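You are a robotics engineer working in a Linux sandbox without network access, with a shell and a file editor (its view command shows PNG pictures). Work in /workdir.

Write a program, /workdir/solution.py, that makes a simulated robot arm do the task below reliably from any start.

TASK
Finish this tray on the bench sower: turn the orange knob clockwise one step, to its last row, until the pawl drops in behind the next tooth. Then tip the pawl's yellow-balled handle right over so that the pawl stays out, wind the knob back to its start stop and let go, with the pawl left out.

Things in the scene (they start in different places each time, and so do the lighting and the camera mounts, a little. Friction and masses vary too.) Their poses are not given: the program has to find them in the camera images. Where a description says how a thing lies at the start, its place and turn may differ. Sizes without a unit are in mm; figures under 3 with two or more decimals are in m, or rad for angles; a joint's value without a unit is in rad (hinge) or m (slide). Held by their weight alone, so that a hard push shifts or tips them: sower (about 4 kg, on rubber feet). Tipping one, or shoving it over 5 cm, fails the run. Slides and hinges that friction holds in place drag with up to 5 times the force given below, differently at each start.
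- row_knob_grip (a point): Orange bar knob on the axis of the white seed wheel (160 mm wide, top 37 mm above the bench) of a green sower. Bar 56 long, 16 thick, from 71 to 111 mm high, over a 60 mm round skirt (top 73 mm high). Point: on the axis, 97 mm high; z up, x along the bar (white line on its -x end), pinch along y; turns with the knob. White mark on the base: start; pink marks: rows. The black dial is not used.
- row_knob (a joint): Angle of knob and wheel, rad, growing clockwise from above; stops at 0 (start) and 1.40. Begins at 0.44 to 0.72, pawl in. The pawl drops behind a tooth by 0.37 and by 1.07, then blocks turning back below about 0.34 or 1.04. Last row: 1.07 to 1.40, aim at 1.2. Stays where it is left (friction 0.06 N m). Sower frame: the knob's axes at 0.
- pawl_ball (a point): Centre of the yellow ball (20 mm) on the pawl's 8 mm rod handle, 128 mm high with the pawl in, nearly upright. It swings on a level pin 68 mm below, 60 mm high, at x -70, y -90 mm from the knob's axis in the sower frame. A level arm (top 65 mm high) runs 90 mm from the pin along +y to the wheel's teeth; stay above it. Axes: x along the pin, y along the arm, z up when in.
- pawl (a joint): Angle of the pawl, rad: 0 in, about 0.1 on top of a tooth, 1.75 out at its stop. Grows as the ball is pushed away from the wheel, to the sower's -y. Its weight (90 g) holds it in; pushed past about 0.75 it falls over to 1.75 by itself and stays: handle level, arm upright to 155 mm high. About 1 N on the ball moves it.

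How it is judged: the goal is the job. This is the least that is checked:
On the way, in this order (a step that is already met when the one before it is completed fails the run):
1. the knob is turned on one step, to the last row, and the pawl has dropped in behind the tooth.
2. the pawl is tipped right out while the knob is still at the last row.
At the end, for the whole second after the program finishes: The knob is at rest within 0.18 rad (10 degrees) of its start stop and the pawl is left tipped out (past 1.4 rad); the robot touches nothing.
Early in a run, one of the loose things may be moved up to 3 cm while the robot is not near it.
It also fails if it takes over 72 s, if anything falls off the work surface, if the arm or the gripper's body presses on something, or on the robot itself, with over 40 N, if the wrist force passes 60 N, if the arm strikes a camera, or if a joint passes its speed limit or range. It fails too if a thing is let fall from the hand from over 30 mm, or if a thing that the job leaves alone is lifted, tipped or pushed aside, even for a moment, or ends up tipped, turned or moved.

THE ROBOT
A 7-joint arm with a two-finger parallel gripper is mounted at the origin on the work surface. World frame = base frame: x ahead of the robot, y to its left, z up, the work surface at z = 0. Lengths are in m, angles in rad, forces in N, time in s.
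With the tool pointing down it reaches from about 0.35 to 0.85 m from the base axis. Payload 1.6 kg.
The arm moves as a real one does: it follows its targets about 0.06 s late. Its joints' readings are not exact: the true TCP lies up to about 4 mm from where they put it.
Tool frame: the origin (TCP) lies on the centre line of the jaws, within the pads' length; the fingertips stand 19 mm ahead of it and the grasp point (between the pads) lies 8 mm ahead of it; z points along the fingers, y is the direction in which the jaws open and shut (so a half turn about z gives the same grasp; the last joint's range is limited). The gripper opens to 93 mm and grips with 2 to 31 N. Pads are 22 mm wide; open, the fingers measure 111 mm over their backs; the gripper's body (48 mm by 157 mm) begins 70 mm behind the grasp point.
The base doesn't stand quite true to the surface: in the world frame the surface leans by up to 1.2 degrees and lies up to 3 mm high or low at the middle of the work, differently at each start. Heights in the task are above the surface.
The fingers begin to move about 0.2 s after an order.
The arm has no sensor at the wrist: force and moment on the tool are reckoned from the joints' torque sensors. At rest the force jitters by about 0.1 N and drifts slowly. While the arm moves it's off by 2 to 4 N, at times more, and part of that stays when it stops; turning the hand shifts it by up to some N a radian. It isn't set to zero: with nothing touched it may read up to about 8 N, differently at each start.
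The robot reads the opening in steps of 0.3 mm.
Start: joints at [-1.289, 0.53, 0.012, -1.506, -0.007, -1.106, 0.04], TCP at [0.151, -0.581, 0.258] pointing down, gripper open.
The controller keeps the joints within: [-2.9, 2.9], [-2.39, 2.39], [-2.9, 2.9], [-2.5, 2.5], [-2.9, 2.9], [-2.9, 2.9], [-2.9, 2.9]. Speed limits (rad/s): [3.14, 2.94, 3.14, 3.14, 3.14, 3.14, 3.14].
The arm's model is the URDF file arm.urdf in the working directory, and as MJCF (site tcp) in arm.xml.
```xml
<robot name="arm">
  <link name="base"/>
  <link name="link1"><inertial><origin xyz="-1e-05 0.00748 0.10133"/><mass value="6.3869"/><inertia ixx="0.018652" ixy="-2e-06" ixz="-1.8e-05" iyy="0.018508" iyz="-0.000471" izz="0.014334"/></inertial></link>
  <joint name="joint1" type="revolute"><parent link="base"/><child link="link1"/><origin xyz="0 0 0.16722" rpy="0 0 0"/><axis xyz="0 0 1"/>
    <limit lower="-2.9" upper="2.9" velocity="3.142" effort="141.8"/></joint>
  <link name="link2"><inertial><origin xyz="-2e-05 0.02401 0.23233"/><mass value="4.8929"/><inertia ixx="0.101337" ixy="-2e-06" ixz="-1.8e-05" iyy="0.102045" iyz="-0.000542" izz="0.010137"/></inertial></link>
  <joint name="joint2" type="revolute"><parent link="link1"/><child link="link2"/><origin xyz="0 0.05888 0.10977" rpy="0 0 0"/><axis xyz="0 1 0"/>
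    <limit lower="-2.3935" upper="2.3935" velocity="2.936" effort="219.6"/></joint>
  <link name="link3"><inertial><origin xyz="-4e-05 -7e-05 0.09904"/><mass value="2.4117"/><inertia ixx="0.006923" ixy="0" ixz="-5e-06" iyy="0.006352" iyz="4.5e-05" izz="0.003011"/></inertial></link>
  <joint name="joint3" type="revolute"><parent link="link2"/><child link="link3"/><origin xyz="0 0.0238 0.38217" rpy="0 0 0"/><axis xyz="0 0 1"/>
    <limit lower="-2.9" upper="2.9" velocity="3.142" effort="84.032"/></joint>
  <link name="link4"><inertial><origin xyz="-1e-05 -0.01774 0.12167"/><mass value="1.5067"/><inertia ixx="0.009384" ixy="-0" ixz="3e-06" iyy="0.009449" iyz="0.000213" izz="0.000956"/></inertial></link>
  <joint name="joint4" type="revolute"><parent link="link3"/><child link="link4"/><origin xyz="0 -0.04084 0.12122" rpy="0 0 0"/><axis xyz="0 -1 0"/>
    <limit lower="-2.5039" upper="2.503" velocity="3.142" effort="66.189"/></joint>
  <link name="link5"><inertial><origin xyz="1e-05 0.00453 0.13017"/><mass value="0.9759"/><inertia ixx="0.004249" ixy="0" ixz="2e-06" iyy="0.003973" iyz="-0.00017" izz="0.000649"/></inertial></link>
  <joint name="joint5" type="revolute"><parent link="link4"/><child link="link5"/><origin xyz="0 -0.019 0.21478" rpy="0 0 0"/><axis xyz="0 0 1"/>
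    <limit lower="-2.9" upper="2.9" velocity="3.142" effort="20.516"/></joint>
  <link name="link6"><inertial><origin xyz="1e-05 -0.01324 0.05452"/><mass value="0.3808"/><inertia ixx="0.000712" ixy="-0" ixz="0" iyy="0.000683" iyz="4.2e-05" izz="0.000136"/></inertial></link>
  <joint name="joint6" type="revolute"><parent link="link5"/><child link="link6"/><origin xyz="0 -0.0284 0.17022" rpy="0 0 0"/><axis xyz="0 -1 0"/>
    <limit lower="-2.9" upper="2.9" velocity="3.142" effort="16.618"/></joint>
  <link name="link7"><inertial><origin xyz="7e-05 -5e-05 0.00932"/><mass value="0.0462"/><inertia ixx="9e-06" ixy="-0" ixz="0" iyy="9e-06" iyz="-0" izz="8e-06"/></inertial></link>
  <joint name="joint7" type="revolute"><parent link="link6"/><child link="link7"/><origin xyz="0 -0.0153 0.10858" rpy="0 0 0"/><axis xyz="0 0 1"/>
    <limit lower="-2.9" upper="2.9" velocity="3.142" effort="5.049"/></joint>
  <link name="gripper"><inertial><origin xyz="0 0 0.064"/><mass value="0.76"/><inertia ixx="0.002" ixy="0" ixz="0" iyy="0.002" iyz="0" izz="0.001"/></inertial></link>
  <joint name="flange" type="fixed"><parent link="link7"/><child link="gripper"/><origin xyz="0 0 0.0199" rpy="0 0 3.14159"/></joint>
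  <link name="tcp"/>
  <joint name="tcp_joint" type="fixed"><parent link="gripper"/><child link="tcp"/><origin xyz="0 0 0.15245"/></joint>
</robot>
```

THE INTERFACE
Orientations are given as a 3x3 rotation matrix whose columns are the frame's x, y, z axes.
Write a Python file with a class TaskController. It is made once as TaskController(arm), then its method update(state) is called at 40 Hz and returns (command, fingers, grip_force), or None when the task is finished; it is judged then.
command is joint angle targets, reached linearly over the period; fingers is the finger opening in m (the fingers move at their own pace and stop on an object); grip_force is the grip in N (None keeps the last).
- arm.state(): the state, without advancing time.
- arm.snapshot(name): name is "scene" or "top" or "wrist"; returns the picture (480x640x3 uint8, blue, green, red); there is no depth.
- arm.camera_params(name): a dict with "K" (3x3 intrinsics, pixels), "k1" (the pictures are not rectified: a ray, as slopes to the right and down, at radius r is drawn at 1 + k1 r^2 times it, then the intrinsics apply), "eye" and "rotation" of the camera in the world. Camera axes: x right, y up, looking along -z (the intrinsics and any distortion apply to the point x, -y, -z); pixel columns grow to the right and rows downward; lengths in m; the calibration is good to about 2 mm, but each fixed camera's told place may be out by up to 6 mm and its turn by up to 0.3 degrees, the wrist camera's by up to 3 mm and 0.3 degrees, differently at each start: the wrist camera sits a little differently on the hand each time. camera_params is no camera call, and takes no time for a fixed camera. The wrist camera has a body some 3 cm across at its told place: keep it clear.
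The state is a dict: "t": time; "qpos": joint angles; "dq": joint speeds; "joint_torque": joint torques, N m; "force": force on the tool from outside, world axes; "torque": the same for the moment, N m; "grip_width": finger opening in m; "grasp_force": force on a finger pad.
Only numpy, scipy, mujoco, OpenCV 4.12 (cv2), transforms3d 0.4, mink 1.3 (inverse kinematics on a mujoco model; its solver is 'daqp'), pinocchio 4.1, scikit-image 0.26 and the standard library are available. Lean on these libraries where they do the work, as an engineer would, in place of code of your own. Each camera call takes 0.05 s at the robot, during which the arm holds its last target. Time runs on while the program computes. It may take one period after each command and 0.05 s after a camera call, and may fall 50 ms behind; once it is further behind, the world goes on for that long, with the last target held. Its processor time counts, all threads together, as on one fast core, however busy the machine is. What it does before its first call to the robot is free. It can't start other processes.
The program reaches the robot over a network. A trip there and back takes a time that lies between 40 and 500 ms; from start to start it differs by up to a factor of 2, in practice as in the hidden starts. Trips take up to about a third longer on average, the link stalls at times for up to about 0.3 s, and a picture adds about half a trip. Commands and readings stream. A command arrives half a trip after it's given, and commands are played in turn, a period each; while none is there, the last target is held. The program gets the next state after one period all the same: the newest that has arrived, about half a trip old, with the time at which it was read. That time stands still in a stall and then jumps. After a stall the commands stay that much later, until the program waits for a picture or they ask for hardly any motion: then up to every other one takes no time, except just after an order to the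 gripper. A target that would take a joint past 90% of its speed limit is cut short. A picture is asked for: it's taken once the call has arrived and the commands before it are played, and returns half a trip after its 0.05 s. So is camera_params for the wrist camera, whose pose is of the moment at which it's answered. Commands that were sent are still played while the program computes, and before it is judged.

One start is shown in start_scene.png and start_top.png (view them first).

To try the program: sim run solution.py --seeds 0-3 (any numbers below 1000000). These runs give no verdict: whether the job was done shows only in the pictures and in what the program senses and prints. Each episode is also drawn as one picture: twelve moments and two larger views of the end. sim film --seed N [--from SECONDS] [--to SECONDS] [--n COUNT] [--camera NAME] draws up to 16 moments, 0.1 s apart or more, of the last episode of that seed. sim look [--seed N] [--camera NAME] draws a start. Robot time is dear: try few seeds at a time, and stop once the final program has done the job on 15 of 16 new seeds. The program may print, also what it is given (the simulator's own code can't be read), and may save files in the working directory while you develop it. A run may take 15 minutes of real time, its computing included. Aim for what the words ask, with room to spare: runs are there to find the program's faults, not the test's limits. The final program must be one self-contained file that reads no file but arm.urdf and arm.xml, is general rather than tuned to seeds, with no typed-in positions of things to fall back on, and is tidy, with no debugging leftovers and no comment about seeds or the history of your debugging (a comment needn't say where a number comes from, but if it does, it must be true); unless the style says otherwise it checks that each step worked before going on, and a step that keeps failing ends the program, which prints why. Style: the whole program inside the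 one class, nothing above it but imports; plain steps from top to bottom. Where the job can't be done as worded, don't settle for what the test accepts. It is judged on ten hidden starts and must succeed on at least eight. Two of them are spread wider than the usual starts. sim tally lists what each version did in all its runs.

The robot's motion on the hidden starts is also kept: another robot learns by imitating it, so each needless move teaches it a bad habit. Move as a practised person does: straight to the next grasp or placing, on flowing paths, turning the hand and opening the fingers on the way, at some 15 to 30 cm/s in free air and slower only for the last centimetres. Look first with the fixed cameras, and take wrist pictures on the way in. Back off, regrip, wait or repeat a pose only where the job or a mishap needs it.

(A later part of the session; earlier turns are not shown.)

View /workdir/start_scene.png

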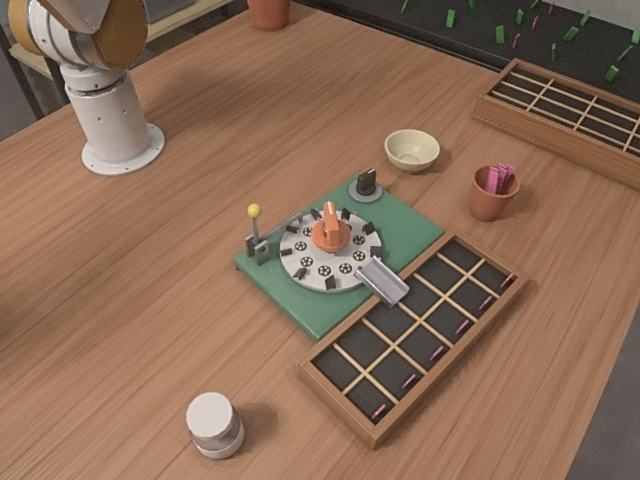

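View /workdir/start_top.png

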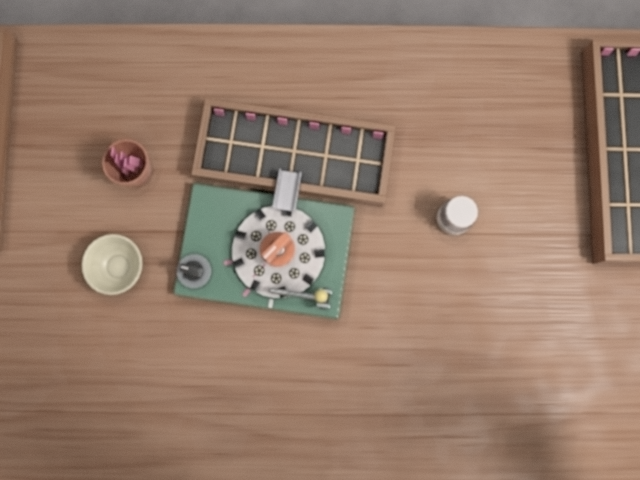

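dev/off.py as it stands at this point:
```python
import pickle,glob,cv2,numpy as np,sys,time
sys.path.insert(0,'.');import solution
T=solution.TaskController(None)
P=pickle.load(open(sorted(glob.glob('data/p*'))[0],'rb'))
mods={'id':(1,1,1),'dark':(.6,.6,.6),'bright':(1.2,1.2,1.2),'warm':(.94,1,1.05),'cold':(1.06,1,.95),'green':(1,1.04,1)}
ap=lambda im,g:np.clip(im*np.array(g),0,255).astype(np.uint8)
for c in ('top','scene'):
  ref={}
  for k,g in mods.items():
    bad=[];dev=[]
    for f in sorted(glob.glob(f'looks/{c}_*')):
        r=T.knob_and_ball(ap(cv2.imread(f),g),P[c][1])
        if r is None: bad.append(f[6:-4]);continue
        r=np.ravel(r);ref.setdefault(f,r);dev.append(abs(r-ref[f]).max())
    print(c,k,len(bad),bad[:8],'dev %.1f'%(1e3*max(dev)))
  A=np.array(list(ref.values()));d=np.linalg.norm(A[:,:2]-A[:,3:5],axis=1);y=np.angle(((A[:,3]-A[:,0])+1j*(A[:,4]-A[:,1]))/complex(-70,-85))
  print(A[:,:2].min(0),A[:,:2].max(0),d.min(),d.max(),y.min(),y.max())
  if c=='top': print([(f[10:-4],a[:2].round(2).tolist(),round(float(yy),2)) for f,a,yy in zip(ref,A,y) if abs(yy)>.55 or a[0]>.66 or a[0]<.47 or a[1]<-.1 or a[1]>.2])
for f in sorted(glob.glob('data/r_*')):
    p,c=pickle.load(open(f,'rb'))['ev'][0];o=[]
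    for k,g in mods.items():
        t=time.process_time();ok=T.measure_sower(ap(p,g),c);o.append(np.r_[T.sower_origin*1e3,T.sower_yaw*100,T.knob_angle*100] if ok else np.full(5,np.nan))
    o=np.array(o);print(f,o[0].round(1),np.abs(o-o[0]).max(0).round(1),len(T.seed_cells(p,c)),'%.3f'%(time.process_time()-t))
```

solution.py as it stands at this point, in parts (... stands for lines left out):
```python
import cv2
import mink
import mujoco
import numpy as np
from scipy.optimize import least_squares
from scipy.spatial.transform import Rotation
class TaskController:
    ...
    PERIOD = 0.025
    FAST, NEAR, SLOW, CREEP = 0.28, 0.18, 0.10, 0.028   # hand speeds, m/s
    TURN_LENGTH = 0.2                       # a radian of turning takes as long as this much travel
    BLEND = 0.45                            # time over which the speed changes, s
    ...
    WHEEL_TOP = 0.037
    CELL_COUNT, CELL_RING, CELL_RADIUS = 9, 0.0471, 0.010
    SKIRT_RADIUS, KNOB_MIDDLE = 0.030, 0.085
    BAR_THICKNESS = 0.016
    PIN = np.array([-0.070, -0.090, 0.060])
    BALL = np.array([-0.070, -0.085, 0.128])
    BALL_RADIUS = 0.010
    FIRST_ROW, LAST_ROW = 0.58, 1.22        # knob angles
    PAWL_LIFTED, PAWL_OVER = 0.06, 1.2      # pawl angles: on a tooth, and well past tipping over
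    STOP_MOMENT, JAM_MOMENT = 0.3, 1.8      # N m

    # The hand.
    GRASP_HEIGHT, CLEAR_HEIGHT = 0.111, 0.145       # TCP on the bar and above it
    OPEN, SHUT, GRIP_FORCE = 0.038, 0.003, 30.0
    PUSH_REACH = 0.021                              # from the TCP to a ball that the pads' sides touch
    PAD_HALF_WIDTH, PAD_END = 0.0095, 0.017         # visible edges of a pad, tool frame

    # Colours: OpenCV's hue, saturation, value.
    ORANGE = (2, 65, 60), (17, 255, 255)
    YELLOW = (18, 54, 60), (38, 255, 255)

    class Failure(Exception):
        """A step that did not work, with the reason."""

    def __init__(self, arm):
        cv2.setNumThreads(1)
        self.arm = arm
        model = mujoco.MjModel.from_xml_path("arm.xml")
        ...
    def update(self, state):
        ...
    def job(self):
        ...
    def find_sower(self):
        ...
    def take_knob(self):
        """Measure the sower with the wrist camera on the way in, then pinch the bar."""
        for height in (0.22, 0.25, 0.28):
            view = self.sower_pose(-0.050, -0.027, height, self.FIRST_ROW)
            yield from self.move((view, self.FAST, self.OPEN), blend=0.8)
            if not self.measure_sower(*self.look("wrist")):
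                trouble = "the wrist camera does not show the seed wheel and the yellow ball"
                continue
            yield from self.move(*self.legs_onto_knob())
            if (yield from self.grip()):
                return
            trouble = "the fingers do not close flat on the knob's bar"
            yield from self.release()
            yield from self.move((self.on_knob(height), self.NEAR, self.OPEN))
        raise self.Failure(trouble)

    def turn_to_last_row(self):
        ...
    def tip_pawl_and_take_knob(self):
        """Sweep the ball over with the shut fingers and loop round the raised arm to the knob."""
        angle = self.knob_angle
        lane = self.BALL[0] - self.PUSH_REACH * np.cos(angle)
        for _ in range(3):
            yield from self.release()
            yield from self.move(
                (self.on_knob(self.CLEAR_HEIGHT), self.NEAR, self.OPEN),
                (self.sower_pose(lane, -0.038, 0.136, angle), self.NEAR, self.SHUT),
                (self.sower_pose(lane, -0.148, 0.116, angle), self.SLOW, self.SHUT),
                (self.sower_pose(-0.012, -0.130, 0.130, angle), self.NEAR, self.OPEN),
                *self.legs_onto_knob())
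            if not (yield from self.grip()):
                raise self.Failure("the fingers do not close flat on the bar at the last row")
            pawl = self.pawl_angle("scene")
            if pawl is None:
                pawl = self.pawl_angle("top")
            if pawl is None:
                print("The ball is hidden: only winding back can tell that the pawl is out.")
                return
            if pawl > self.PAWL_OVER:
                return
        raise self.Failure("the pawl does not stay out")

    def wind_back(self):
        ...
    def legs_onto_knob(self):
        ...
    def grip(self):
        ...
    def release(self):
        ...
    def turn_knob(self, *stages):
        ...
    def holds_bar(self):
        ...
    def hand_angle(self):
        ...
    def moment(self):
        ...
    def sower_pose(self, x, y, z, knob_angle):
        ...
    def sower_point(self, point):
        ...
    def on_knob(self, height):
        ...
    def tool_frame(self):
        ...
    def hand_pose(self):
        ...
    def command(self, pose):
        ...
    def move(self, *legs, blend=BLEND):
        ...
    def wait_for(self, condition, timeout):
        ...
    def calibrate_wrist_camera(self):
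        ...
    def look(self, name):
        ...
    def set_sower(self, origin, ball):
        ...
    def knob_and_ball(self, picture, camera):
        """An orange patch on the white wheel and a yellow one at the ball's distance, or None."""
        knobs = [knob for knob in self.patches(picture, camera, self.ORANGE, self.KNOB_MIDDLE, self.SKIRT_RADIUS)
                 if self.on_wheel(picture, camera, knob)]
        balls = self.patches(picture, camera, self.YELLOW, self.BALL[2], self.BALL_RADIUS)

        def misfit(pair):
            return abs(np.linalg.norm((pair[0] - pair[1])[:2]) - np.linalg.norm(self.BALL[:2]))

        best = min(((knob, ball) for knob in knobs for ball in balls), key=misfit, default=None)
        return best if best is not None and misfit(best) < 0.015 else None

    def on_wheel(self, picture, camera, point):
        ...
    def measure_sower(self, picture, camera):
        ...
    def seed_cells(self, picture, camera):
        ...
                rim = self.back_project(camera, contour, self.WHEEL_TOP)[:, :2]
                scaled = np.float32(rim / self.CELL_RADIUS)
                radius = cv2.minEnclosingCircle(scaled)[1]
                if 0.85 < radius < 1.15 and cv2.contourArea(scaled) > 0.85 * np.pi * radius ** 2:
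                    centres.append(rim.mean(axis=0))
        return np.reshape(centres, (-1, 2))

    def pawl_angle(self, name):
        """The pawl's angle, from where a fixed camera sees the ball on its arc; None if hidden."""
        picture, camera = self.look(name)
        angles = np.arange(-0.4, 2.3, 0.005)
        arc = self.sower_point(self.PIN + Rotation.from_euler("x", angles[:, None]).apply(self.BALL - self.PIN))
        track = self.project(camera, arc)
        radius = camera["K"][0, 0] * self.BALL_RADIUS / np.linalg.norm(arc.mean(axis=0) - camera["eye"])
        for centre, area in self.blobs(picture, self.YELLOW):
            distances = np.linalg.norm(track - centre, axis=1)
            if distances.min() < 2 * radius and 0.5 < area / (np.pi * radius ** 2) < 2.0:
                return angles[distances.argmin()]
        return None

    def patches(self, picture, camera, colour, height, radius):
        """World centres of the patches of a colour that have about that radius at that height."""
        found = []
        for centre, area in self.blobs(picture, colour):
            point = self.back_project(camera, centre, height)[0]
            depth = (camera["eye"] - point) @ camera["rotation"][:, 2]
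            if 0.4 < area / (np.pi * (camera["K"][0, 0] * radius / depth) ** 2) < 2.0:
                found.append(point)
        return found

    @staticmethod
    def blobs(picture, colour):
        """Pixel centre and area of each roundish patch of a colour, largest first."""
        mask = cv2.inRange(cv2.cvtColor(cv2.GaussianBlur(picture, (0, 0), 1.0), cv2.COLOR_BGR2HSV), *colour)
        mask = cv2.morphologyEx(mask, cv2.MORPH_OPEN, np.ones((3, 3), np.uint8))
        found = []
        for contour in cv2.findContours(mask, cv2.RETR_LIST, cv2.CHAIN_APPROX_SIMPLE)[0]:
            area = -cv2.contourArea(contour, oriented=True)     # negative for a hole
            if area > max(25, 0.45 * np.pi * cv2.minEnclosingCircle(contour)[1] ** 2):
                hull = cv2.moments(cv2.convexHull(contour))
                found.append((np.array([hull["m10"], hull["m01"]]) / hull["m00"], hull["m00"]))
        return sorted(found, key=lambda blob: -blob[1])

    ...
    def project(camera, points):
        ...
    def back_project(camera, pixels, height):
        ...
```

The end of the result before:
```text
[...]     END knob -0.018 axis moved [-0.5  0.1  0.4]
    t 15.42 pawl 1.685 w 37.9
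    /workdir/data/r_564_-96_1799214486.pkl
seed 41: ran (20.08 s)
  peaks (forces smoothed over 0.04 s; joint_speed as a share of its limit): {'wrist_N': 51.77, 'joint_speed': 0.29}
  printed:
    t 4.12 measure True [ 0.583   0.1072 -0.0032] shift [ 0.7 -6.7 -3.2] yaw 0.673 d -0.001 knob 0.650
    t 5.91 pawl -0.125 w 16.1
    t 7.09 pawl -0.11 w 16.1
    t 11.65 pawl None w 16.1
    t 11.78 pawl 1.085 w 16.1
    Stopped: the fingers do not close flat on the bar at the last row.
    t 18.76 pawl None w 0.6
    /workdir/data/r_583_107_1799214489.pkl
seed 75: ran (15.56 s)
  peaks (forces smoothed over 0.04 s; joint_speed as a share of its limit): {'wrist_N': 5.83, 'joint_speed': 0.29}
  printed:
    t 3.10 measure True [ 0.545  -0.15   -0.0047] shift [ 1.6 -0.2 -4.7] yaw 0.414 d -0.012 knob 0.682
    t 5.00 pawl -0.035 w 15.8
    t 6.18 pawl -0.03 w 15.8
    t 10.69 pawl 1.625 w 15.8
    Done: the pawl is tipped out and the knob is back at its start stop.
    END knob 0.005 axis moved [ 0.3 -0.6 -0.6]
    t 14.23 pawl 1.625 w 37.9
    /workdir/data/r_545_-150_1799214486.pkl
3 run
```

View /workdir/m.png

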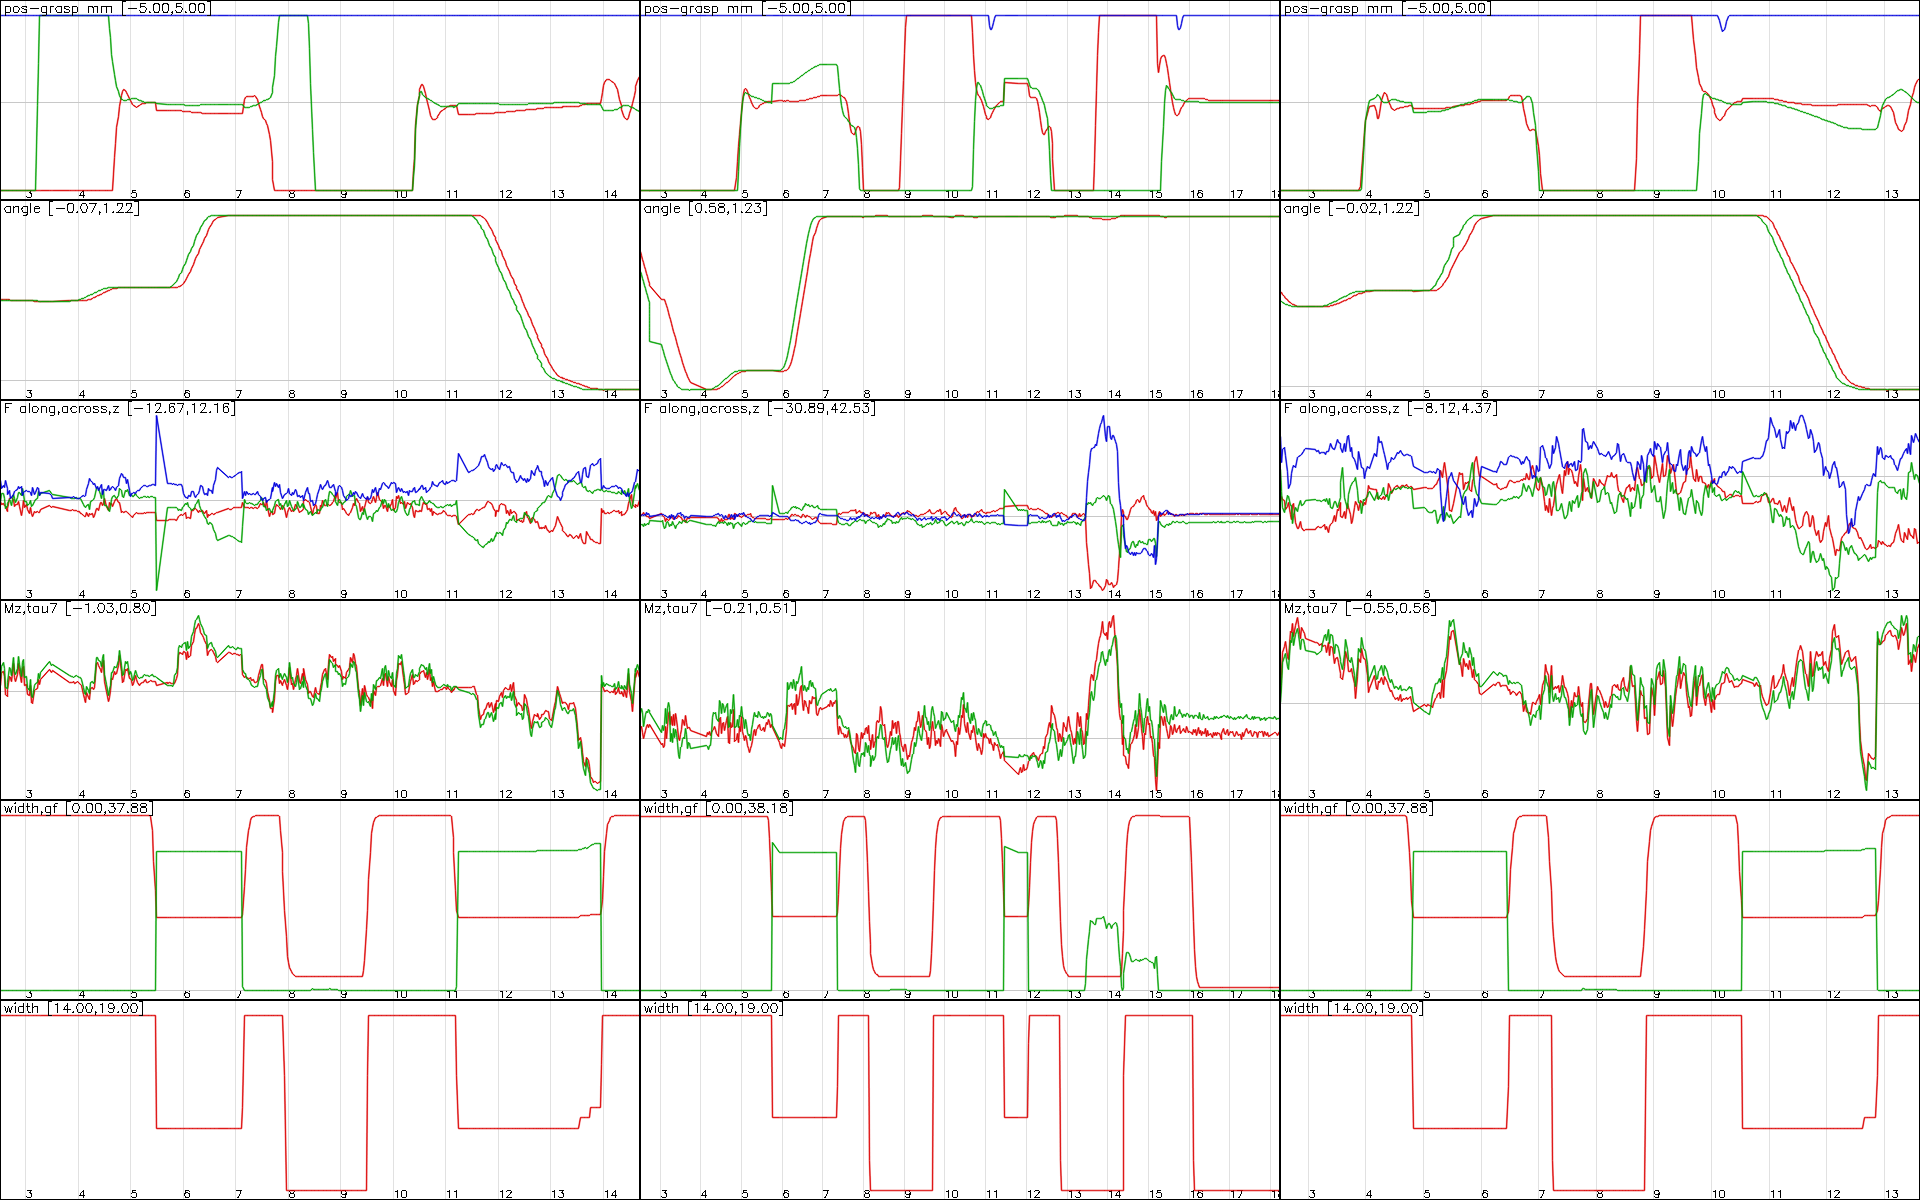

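```bash
cd /workdir; python3 -c "
import pickle,re,cv2,numpy as np,solution
T=solution.TaskController(None)
D=pickle.load(open('data/r_583_107_1799214489.pkl','rb'))
P=[p for p in D['pics'] if p[0]=='pic'];print([p[1] for p in P])
o=[]
for p in (P[5],P[6]):
  c=[q[2] for q in D['pics'] if q[0]=='par' and q[1]==p[1]][0];u=T.project(c,D['o']+[.05,-.15,.06])[0]
  im=p[2];h=cv2.cvtColor(cv2.GaussianBlur(im,(0,0),1),cv2.COLOR_BGR2HSV);v=im.copy();v[cv2.inRange(h,*T.YELLOW)>0]=(255,0,0);print(T.blobs(im,T.YELLOW),u)
  o.append(np.hstack([cv2.resize(cv2.getRectSubPix(x,(160,120),tuple(u)),None,fx=5,fy=5,interpolation=cv2.INTER_CUBIC) for x in (im,v)]))
cv2.imwrite('m.png',np.vstack(o))"
```

View /workdir/m.png

```text
['wrist', 'top', 'wrist', 'scene', 'scene', 'scene', 'top', 'top', 'scene', 'wrist', 'scene']
[(array([478.74102997, 414.73297453]), 4738.0)] [371.3743579  311.20611655]
[(array([334.70793651, 164.43809524]), 105.0)] [328.54081265 161.70068925]
```

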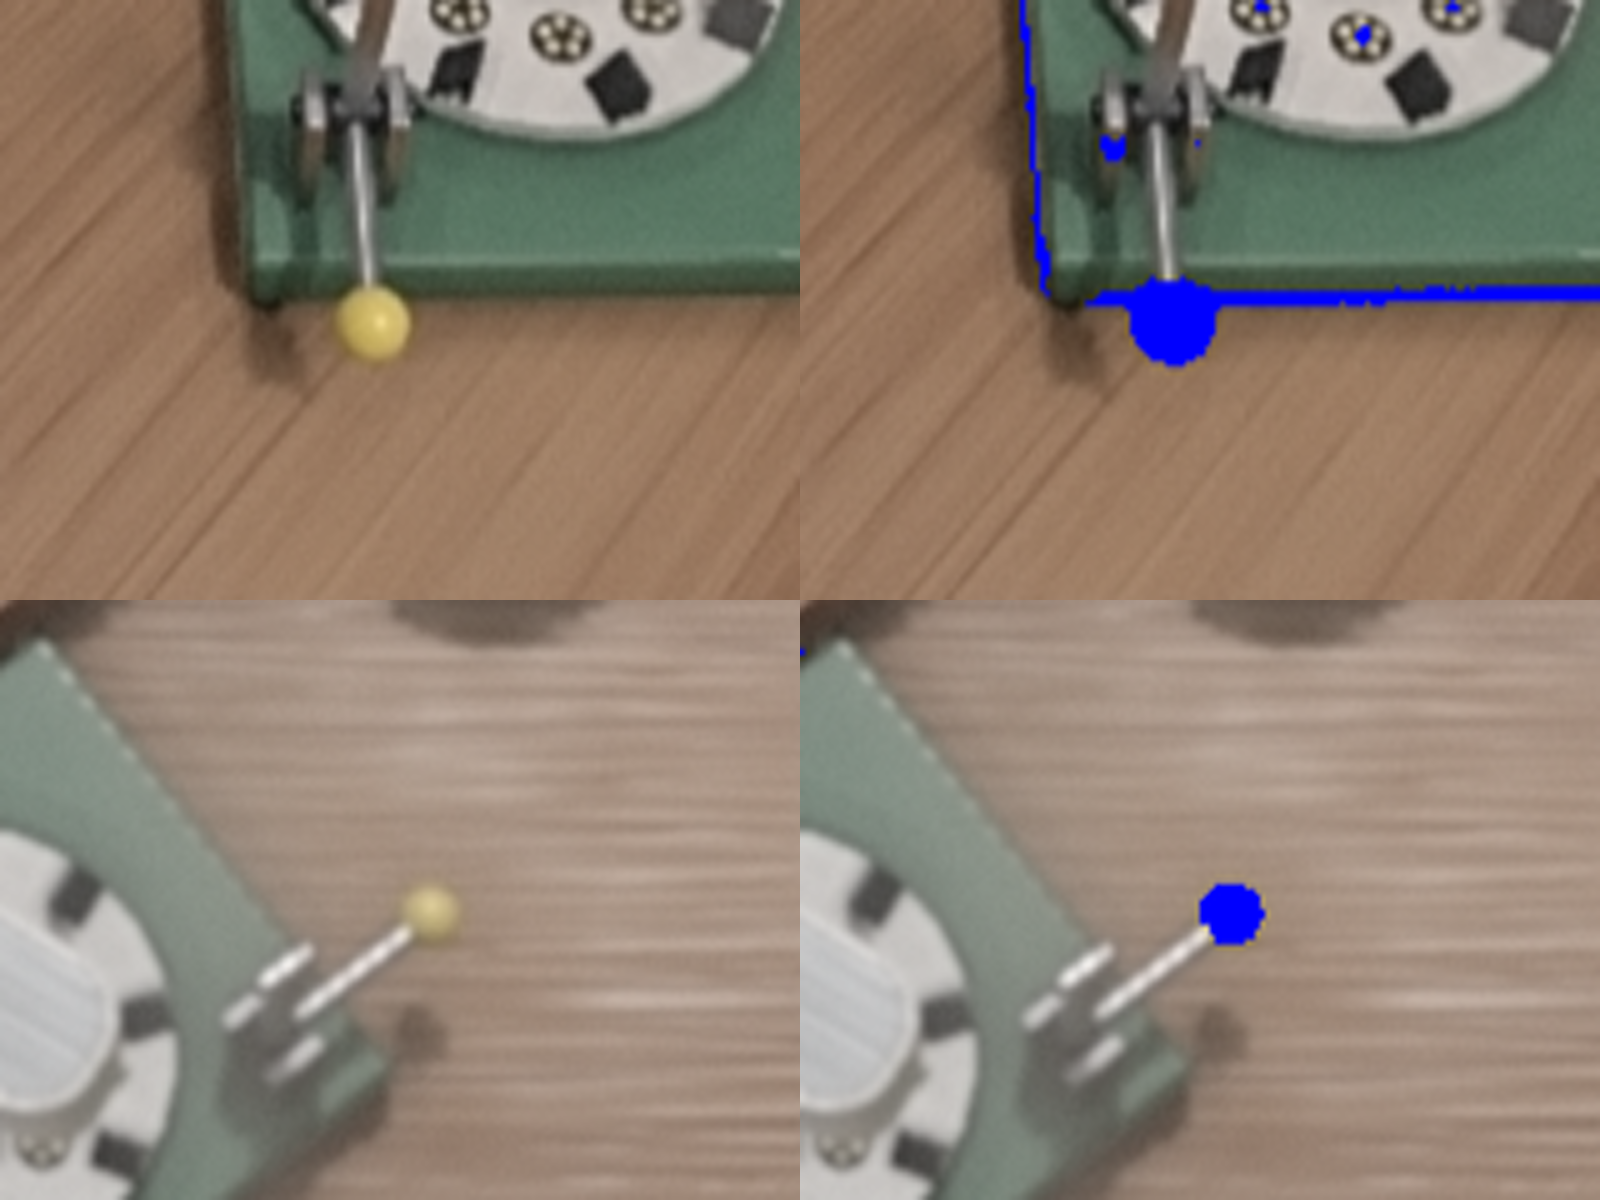

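```bash
cd /workdir; cat > dev/y.py <<'E'
import pickle,glob,cv2,numpy as np,sys
sys.path.insert(0,'.');import solution
T=solution.TaskController(None)
S={'top':[cv2.imread(f) for f in glob.glob('looks/top_*')],'scene':[cv2.imread(f) for f in glob.glob('looks/scene_*')],'wrist':[]}
for f in glob.glob('data/r_*'):
    D=pickle.load(open(f,'rb'));S['wrist'].append(D['ev'][0][0]);S['scene']+=[p[2] for p in D['pics'] if p[0]=='pic' and p[1]=='scene']
for k,ims in S.items():
    o=[]
    for im in ims:
        b,g,r=cv2.split(cv2.GaussianBlur(np.float32(im),(0,0),1));Y=np.minimum(r,g)-b-.5*np.maximum(r-g,0)
        B=[x for x in T.blobs(im,T.YELLOW) if (900<x[1]<2500 if k=='wrist' else 70<x[1]<350)]
        if len(B)!=1: continue
        c,a=B[0];R=np.sqrt(a/np.pi);yy,xx=np.mgrid[:480,:640];d=np.hypot(xx-c[0],yy-c[1])/R
        o.append([*np.percentile(Y[d<.7],[10,50]),*np.percentile(Y[(d>1.5)&(d<4)],[50,99,100])])
    o=np.array(o);print(k,len(o),len(ims),o.min(0).round(),o.max(0).round())
E
python3 dev/y.py
```

```text
top 84 84 [26. 32. -6.  5.  6.] [55. 61.  5. 20. 22.]
scene 81 94 [28. 35.  2.  6.  7.] [61. 73. 15. 19. 22.]
wrist 13 14 [36. 45.  5.  9. 12.] [59. 65.  9. 15. 20.]
```

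```bash
cd /workdir; python3 - <<'E'
s=open('solution.py').read()
def rep(a,b):
    global s
    assert s.count(a)==1,a
    s=s.replace(a,b)
def between(a,b,new):
    global s
    i=s.index(a);j=s.index(b,i);s=s[:i]+new+s[j:]
between("    # Colours: OpenCV","    class Failure","")
rep('''        knobs = [knob for knob in self.patches(picture, camera, self.ORANGE, self.KNOB_MIDDLE, self.SKIRT_RADIUS)
                 if self.on_wheel(picture, camera, knob)]
        balls = self.patches(picture, camera, self.YELLOW, self.BALL[2], self.BALL_RADIUS)''','''        knobs = self.patches(self.orange(picture), camera, self.KNOB_MIDDLE, self.SKIRT_RADIUS)
        knobs = [knob for knob in knobs if self.on_wheel(picture, camera, knob)]
        balls = self.patches(self.yellow(picture), camera, self.BALL[2], self.BALL_RADIUS)''')
rep("self.blobs(picture, self.YELLOW)","self.blobs(self.yellow(picture))")
rep('''    def patches(self, picture, camera, colour, height, radius):
        """World centres of the patches of a colour that''','''    def patches(self, mask, camera, height, radius):
        """World centres of the mask's patches that''')
rep("self.blobs(picture, colour)","self.blobs(mask)")
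between("    def blobs(picture","        found = []\n        for contour",'''    def orange(picture):
        hsv = cv2.cvtColor(cv2.GaussianBlur(picture, (0, 0), 1.0), cv2.COLOR_BGR2HSV)
        return cv2.inRange(hsv, (2, 65, 60), (17, 255, 255))

    @staticmethod
    def yellow(picture):
        """By strength rather than hue: where green meets brown, the blend has a yellow hue too."""
        blue, green, red = cv2.split(cv2.GaussianBlur(np.float32(picture), (0, 0), 1.0))
        strength = np.minimum(red, green) - blue - 0.5 * np.maximum(red - green, 0)
        return np.uint8(strength > 0.19 * green.mean())

    @staticmethod
    def blobs(mask):
        """Pixel centre and area of each roundish patch of the mask, largest first."""
        mask = cv2.morphologyEx(mask, cv2.MORPH_OPEN, cv2.getStructuringElement(cv2.MORPH_ELLIPSE, (5, 5)))
''')
rep("PAWL_LIFTED, PAWL_OVER = 0.06, 1.2      # pawl angles: on a tooth, and well past tipping over","PAWL_LIFTED, PAWL_TIPS = 0.06, 0.6      # pawl angles: resting on a tooth; beyond this it rests only out")
rep("if pawl > self.PAWL_OVER:","if pawl > self.PAWL_TIPS:")
rep("if 0.4 < area /","if 0.35 < area /");rep("and 0.5 < area /","and 0.4 < area /")
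open('solution.py','w').write(s)
E
cat >> dev/off.py <<'E'
print()
for f in sorted(glob.glob('data/r_*')):
    D=pickle.load(open(f,'rb'));T.sower_origin=D['o'];T.sower_yaw=D['yaw'];o=[]
    for n in ('scene','top'):
      c=[q[2] for q in D['pics'] if q[0]=='par' and q[1]==n][0]
      for p in [p[2] for p in D['pics'] if p[0]=='pic' and p[1]==n][:4]:
        T.look=lambda n:(p,c);a=T.pawl_angle(n);o.append(None if a is None else round(float(a),2))
    print(f[5:15],o)
E
sed -i 's/o\[0\].round(1),/o[0].round(1).tolist(),/' dev/off.py; python3 dev/off.py | cut -c1-150
```

```text
top id 0 [] dev 0.0
top dark 0 [] dev 0.6
top bright 0 [] dev 0.8
top warm 0 [] dev 1.2
top cold 1 ['top_71'] dev 1.2
top green 0 [] dev 1.3
[ 0.46653746 -0.16270314] [0.67666818 0.13815368] 0.10366022117198116 0.11137179050511727 -0.7550783366634899 0.6878060593079911
[('18', [0.64, 0.11], -0.64), ('27', [0.61, -0.1], 0.12), ('28', [0.54, 0.1], -0.64), ('30', [0.59, -0.12], 0.33), ('41', [0.61, 0.1], 0.69), ('42', [
scene id 2 ['scene_18', 'scene_28'] dev 0.0
scene dark 2 ['scene_18', 'scene_28'] dev 2.0
scene bright 2 ['scene_18', 'scene_28'] dev 2.0
scene warm 2 ['scene_18', 'scene_28'] dev 2.8
scene cold 3 ['scene_17', 'scene_18', 'scene_28'] dev 2.6
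scene green 6 ['scene_11', 'scene_12', 'scene_15', 'scene_18', 'scene_28', 'scene_8'] dev 0.7
[ 0.47421265 -0.09919845] [0.66608025 0.12669567] 0.10200289437785322 0.114623394171152 -0.5468245662884776 0.303012206515301
data/r_459_-77_1799214414.pkl [459.4, -76.6, -0.3, 20.9, 67.1] [0.  0.  0.2 0.  0.1] 7 0.032
data/r_498_-5_1799214110.pkl [498.2, -5.1, 1.1, -15.6, 59.2] [0.  0.1 1.1 0.4 0.3] 7 0.033
data/r_498_-5_1799214244.pkl [498.2, -5.1, 1.1, -15.6, 59.2] [0.  0.1 1.1 0.4 0.3] 7 0.033
data/r_545_-150_1799214486.pkl [545.0, -150.0, -4.7, 41.4, 68.2] [0.1 0.  0.1 0.2 0.3] 7 0.034
data/r_564_-96_1799214413.pkl [564.2, -96.1, -1.9, -70.7, 68.0] [0.1 0.  0.5 0.1 0.1] 5 0.037
data/r_564_-96_1799214486.pkl [564.2, -96.1, -2.2, -70.8, 68.0] [0.1 0.  0.5 0.1 0.1] 5 0.036
data/r_571_37_1799214111.pkl [571.0, 37.1, -1.4, 7.9, 62.8] [0.  0.1 0.2 0.  0. ] 7 0.033
data/r_571_37_1799214244.pkl [571.0, 37.1, -1.4, 7.9, 62.8] [0.  0.1 0.2 0.  0. ] 7 0.032
data/r_583_107_1799214489.pkl [583.0, 107.2, -3.2, 67.2, 64.9] [0.1 0.1 0.3 0.2 0.2] 7 0.034
data/r_594_183_1799214111.pkl [593.6, 183.0, -2.6, 87.5, 51.0] [0.  0.  0.2 0.1 0.1] 7 0.036
data/r_627_8_1799214426.pkl [626.8, 8.3, -2.2, -73.3, 56.3] [0.  0.  0.1 0.1 0.1] 5 0.033
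data/r_645_-18_1799214268.pkl [645.1, -18.4, -1.8, 6.8, 60.9] [0.  0.  0.  0.1 0.1] 6 0.033
data/r_645_-19_1799214412.pkl [645.0, -18.5, -1.7, 6.7, 60.8] [0.  0.  0.2 0.  0. ] 6 0.034
data/r_653_-148_1799214414.pkl [653.3, -147.6, 0.9, -1.7, 68.8] [0.  0.1 0.5 0.1 0.1] 7 0.034

r_459_-77_ [-0.04, -0.04, 1.76, 1.76, 0.02, 1.76]
r_498_-5_1 [-0.03, -0.03, 1.62, 1.62, -0.05]
r_498_-5_1 [-0.03, -0.03, 1.62, 1.62, -0.05, 1.18]
r_545_-150 [-0.03, -0.03, 1.65, 1.65, 0.02, 1.71]
r_564_-96_ [0.06, 0.06, 1.68, 1.69, -0.12, 2.05]
r_564_-96_ [0.06, 0.06, 1.68, 1.69, -0.12, 2.05]
r_571_37_1 [-0.09, -0.07, 1.74, 1.74, -0.03]
r_571_37_1 [-0.09, -0.08, 1.74, 1.74, -0.03, 1.19]
r_583_107_ [-0.12, -0.11, 1.55, None, -0.08, 1.08, None]
r_594_183_ [0.05, 0.04, 1.74, 1.74, -0.13]
r_627_8_17 [-0.05, -0.05, 1.72, 1.72, -0.01, 1.8]
r_645_-18_ [-0.03, -0.03, 1.99, 2.0, 0.04, 1.37]
r_645_-19_ [-0.03, -0.03, 1.97, 1.99, 0.04, 1.37]
r_653_-148 [-0.09, -0.09, 1.92, 1.93, -0.02, 1.16]
```

```bash
cd /workdir; python3 -c "
import pickle,re,cv2,numpy as np,solution
T=solution.TaskController(None);o=[]
for f in ('r_564_-96_1799214413','r_627_8_1799214426'):
  p,c=pickle.load(open(f'data/{f}.pkl','rb'))['ev'][0];v=p.copy()
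  for u in T.project(c,np.c_[T.seed_cells(p,c),np.full(5,.037)]): cv2.circle(v,tuple(u.astype(int)),4,(0,0,255),-1)
  value = cv2.GaussianBlur(p, (0, 0), 0.8).max(axis=2)
  dark = value < 0.68 * cv2.morphologyEx(value, cv2.MORPH_CLOSE, np.ones((45, 45), np.uint8))
  o.append(cv2.resize(np.hstack([v[:330,80:540],np.dstack([dark*255]*3).astype(np.uint8)[:330,80:540]]),None,fx=2,fy=2))
cv2.imwrite('m.png',np.vstack(o))"
```

View /workdir/m.png

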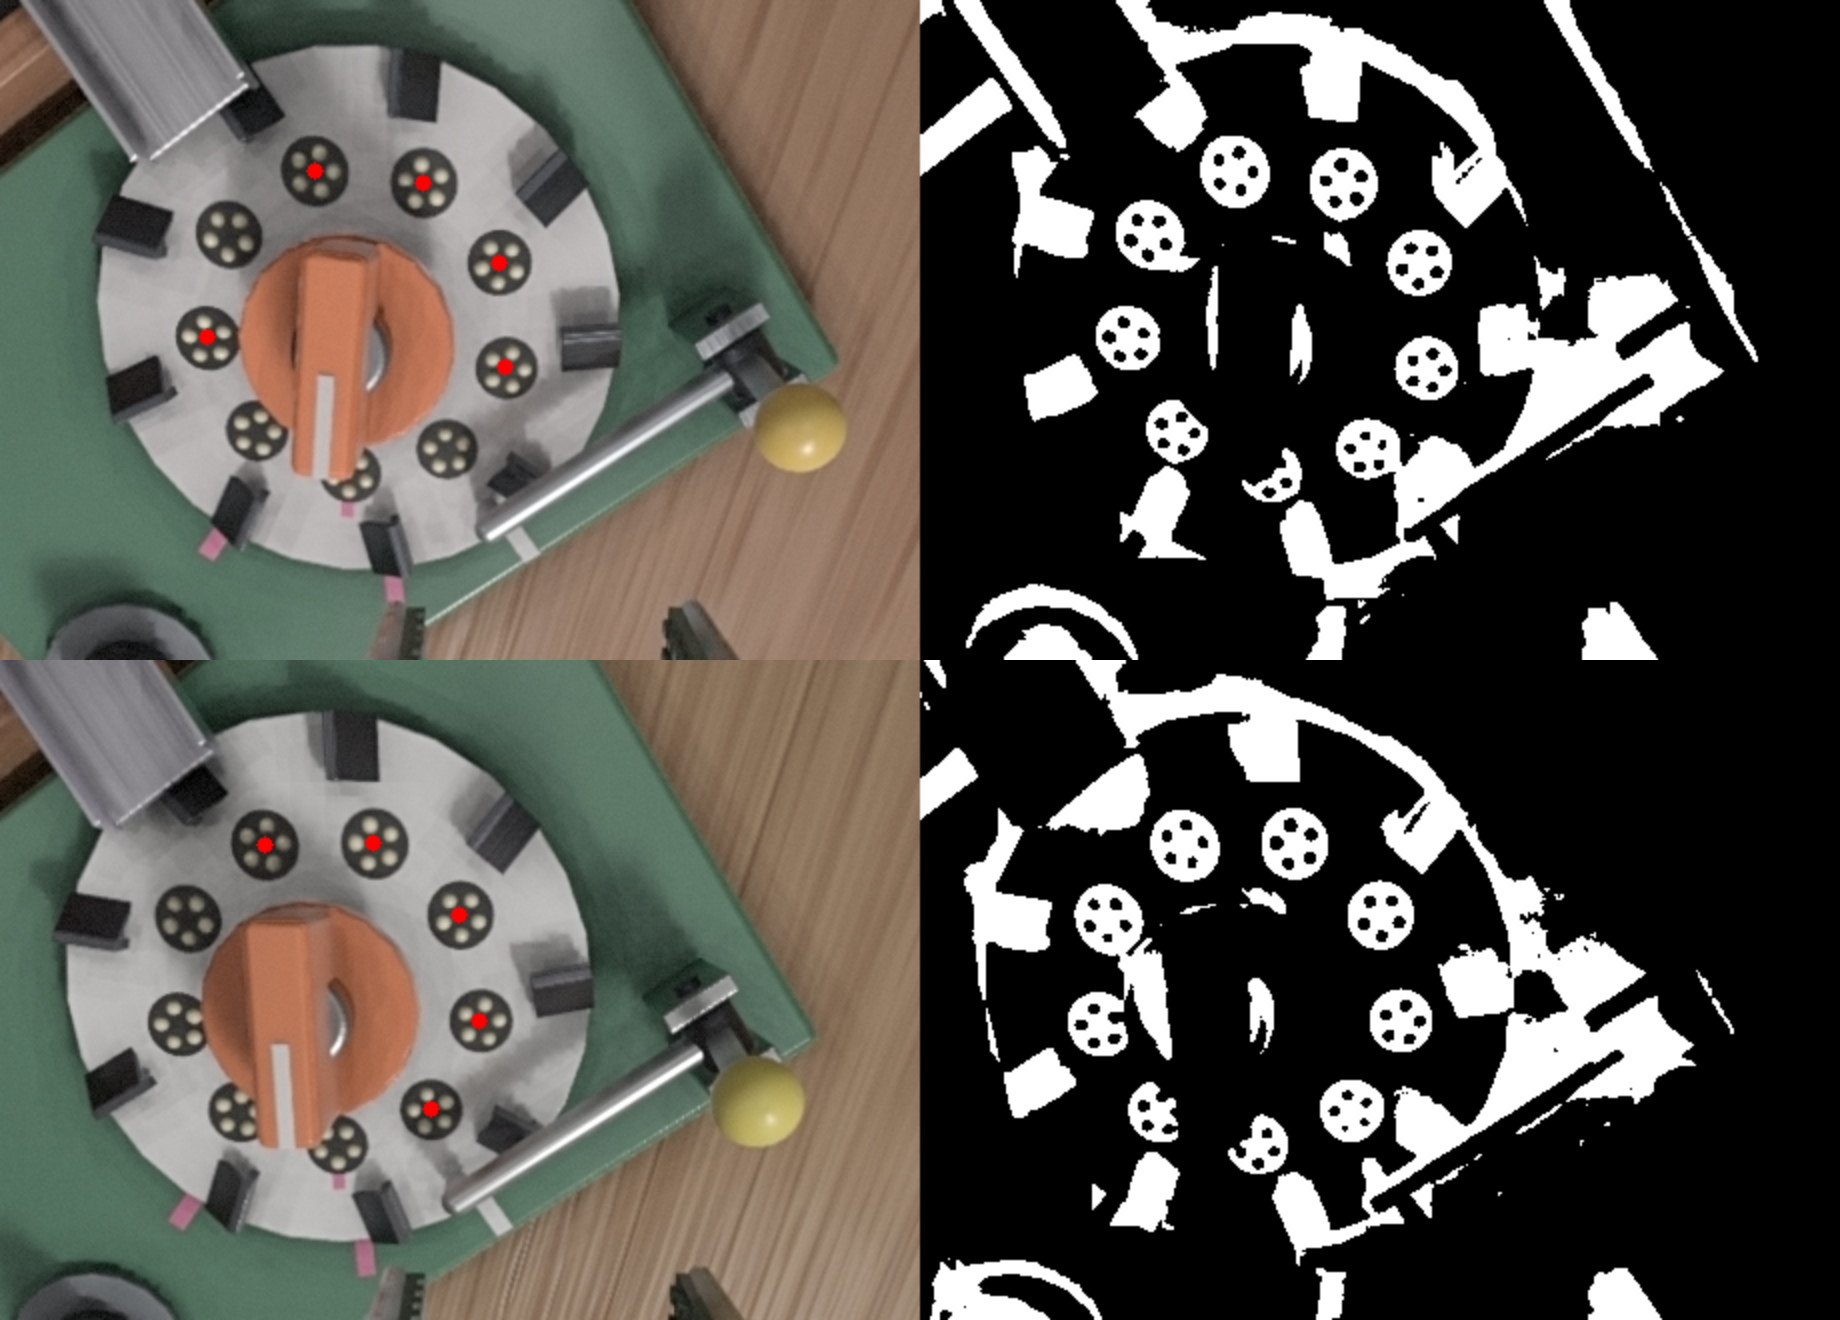

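```bash
cd /workdir; python3 - <<'E'
s=open('solution.py').read()
def between(a,b,new):
    global s
    i=s.index(a);j=s.index(b,i);s=s[:i]+new+s[j:]
between("        dark = value <","    def pawl_angle",'''        surround = cv2.morphologyEx(value, cv2.MORPH_CLOSE, np.ones((45, 45), np.uint8))
        centres = np.empty((0, 2))
        for level in (0.68, 0.56, 0.80):    # shadow calls for a lower level, glare for a higher one
            dark = np.uint8(value < level * surround)
            for contour in cv2.findContours(dark, cv2.RETR_LIST, cv2.CHAIN_APPROX_NONE)[0]:
                if not 45 < len(contour) < 200:
                    continue
                rim = self.back_project(camera, contour, self.WHEEL_TOP)[:, :2]
                scaled = np.float32(rim / self.CELL_RADIUS)
                radius = cv2.minEnclosingCircle(scaled)[1]
                is_disc = 0.85 < radius < 1.15 and cv2.contourArea(scaled) > 0.85 * np.pi * radius ** 2
                if is_disc and np.all(np.linalg.norm(centres - rim.mean(axis=0), axis=1) > self.CELL_RADIUS):
                    centres = np.vstack([centres, rim.mean(axis=0)])
        return centres

''')
s=s.replace("(-0.050, -0.027,","(-0.046, -0.029,")
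open('solution.py','w').write(s)
E
python3 dev/off.py | grep data/r_ | cut -c1-150
cat > dev/moved.py <<'E'
import pickle,glob,cv2,numpy as np,sys
t=[]
for f in sys.argv[1:]:
    D=pickle.load(open(f,'rb'));P=[p[2] for p in D['pics'] if p[0]=='pic' and p[1]=='top']
    if len(P)<2: continue
    a,b=[cv2.cvtColor(p,cv2.COLOR_BGR2GRAY) for p in (P[0],P[-1])];b=cv2.convertScaleAbs(b,alpha=np.median(a)/np.median(b));t.append(cv2.resize(np.dstack([a,a,b])[:380],None,fx=.75,fy=.75,interpolation=cv2.INTER_AREA))
while len(t)%4:t.append(t[0]*0)
cv2.imwrite('m.png',np.vstack([np.hstack(t[k:k+4]) for k in range(0,len(t),4)]))
E
python3 dev/moved.py data/r_*
```

View /workdir/m.png

```text
data/r_459_-77_1799214414.pkl [459.4, -76.7, -0.2, 20.9, 67.2] [0.  0.  0.2 0.  0.1] 8 0.039
data/r_498_-5_1799214110.pkl [498.2, -5.1, 1.1, -15.6, 59.2] [0.  0.1 1.2 0.4 0.3] 7 0.037
data/r_498_-5_1799214244.pkl [498.2, -5.1, 1.1, -15.6, 59.2] [0.  0.1 1.2 0.4 0.3] 7 0.037
data/r_545_-150_1799214486.pkl [545.1, -149.8, -5.4, 41.2, 68.0] [0.1 0.2 0.7 0.2 0.2] 8 0.036
data/r_564_-96_1799214413.pkl [564.2, -96.2, -2.3, -70.8, 67.8] [0.1 0.  0.3 0.1 0.1] 7 0.039
data/r_564_-96_1799214486.pkl [564.2, -96.2, -2.4, -70.8, 67.8] [0.  0.  0.3 0.2 0.1] 7 0.041
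data/r_571_37_1799214111.pkl [571.0, 37.1, -1.4, 7.9, 62.8] [0.  0.1 0.8 0.2 0.2] 7 0.037
data/r_571_37_1799214244.pkl [571.0, 37.1, -1.4, 7.9, 62.8] [0.  0.1 0.8 0.2 0.2] 7 0.036
data/r_583_107_1799214489.pkl [583.0, 107.2, -3.2, 67.2, 64.9] [0.1 0.1 0.3 0.2 0.2] 7 0.037
data/r_594_183_1799214111.pkl [593.6, 183.0, -2.7, 87.5, 51.1] [0.  0.  0.2 0.1 0.1] 8 0.040
data/r_627_8_1799214426.pkl [626.7, 8.3, -3.1, -73.5, 56.3] [0.  0.  0.3 0.1 0.1] 6 0.036
data/r_645_-18_1799214268.pkl [645.0, -18.4, -1.8, 6.8, 60.9] [0.  0.  0.1 0.1 0.1] 7 0.036
data/r_645_-19_1799214412.pkl [645.0, -18.5, -1.7, 6.7, 60.8] [0.  0.  0.2 0.  0. ] 7 0.037
data/r_653_-148_1799214414.pkl [653.3, -147.6, 0.9, -1.7, 68.8] [0.  0.1 0.5 0.1 0.1] 7 0.038
```

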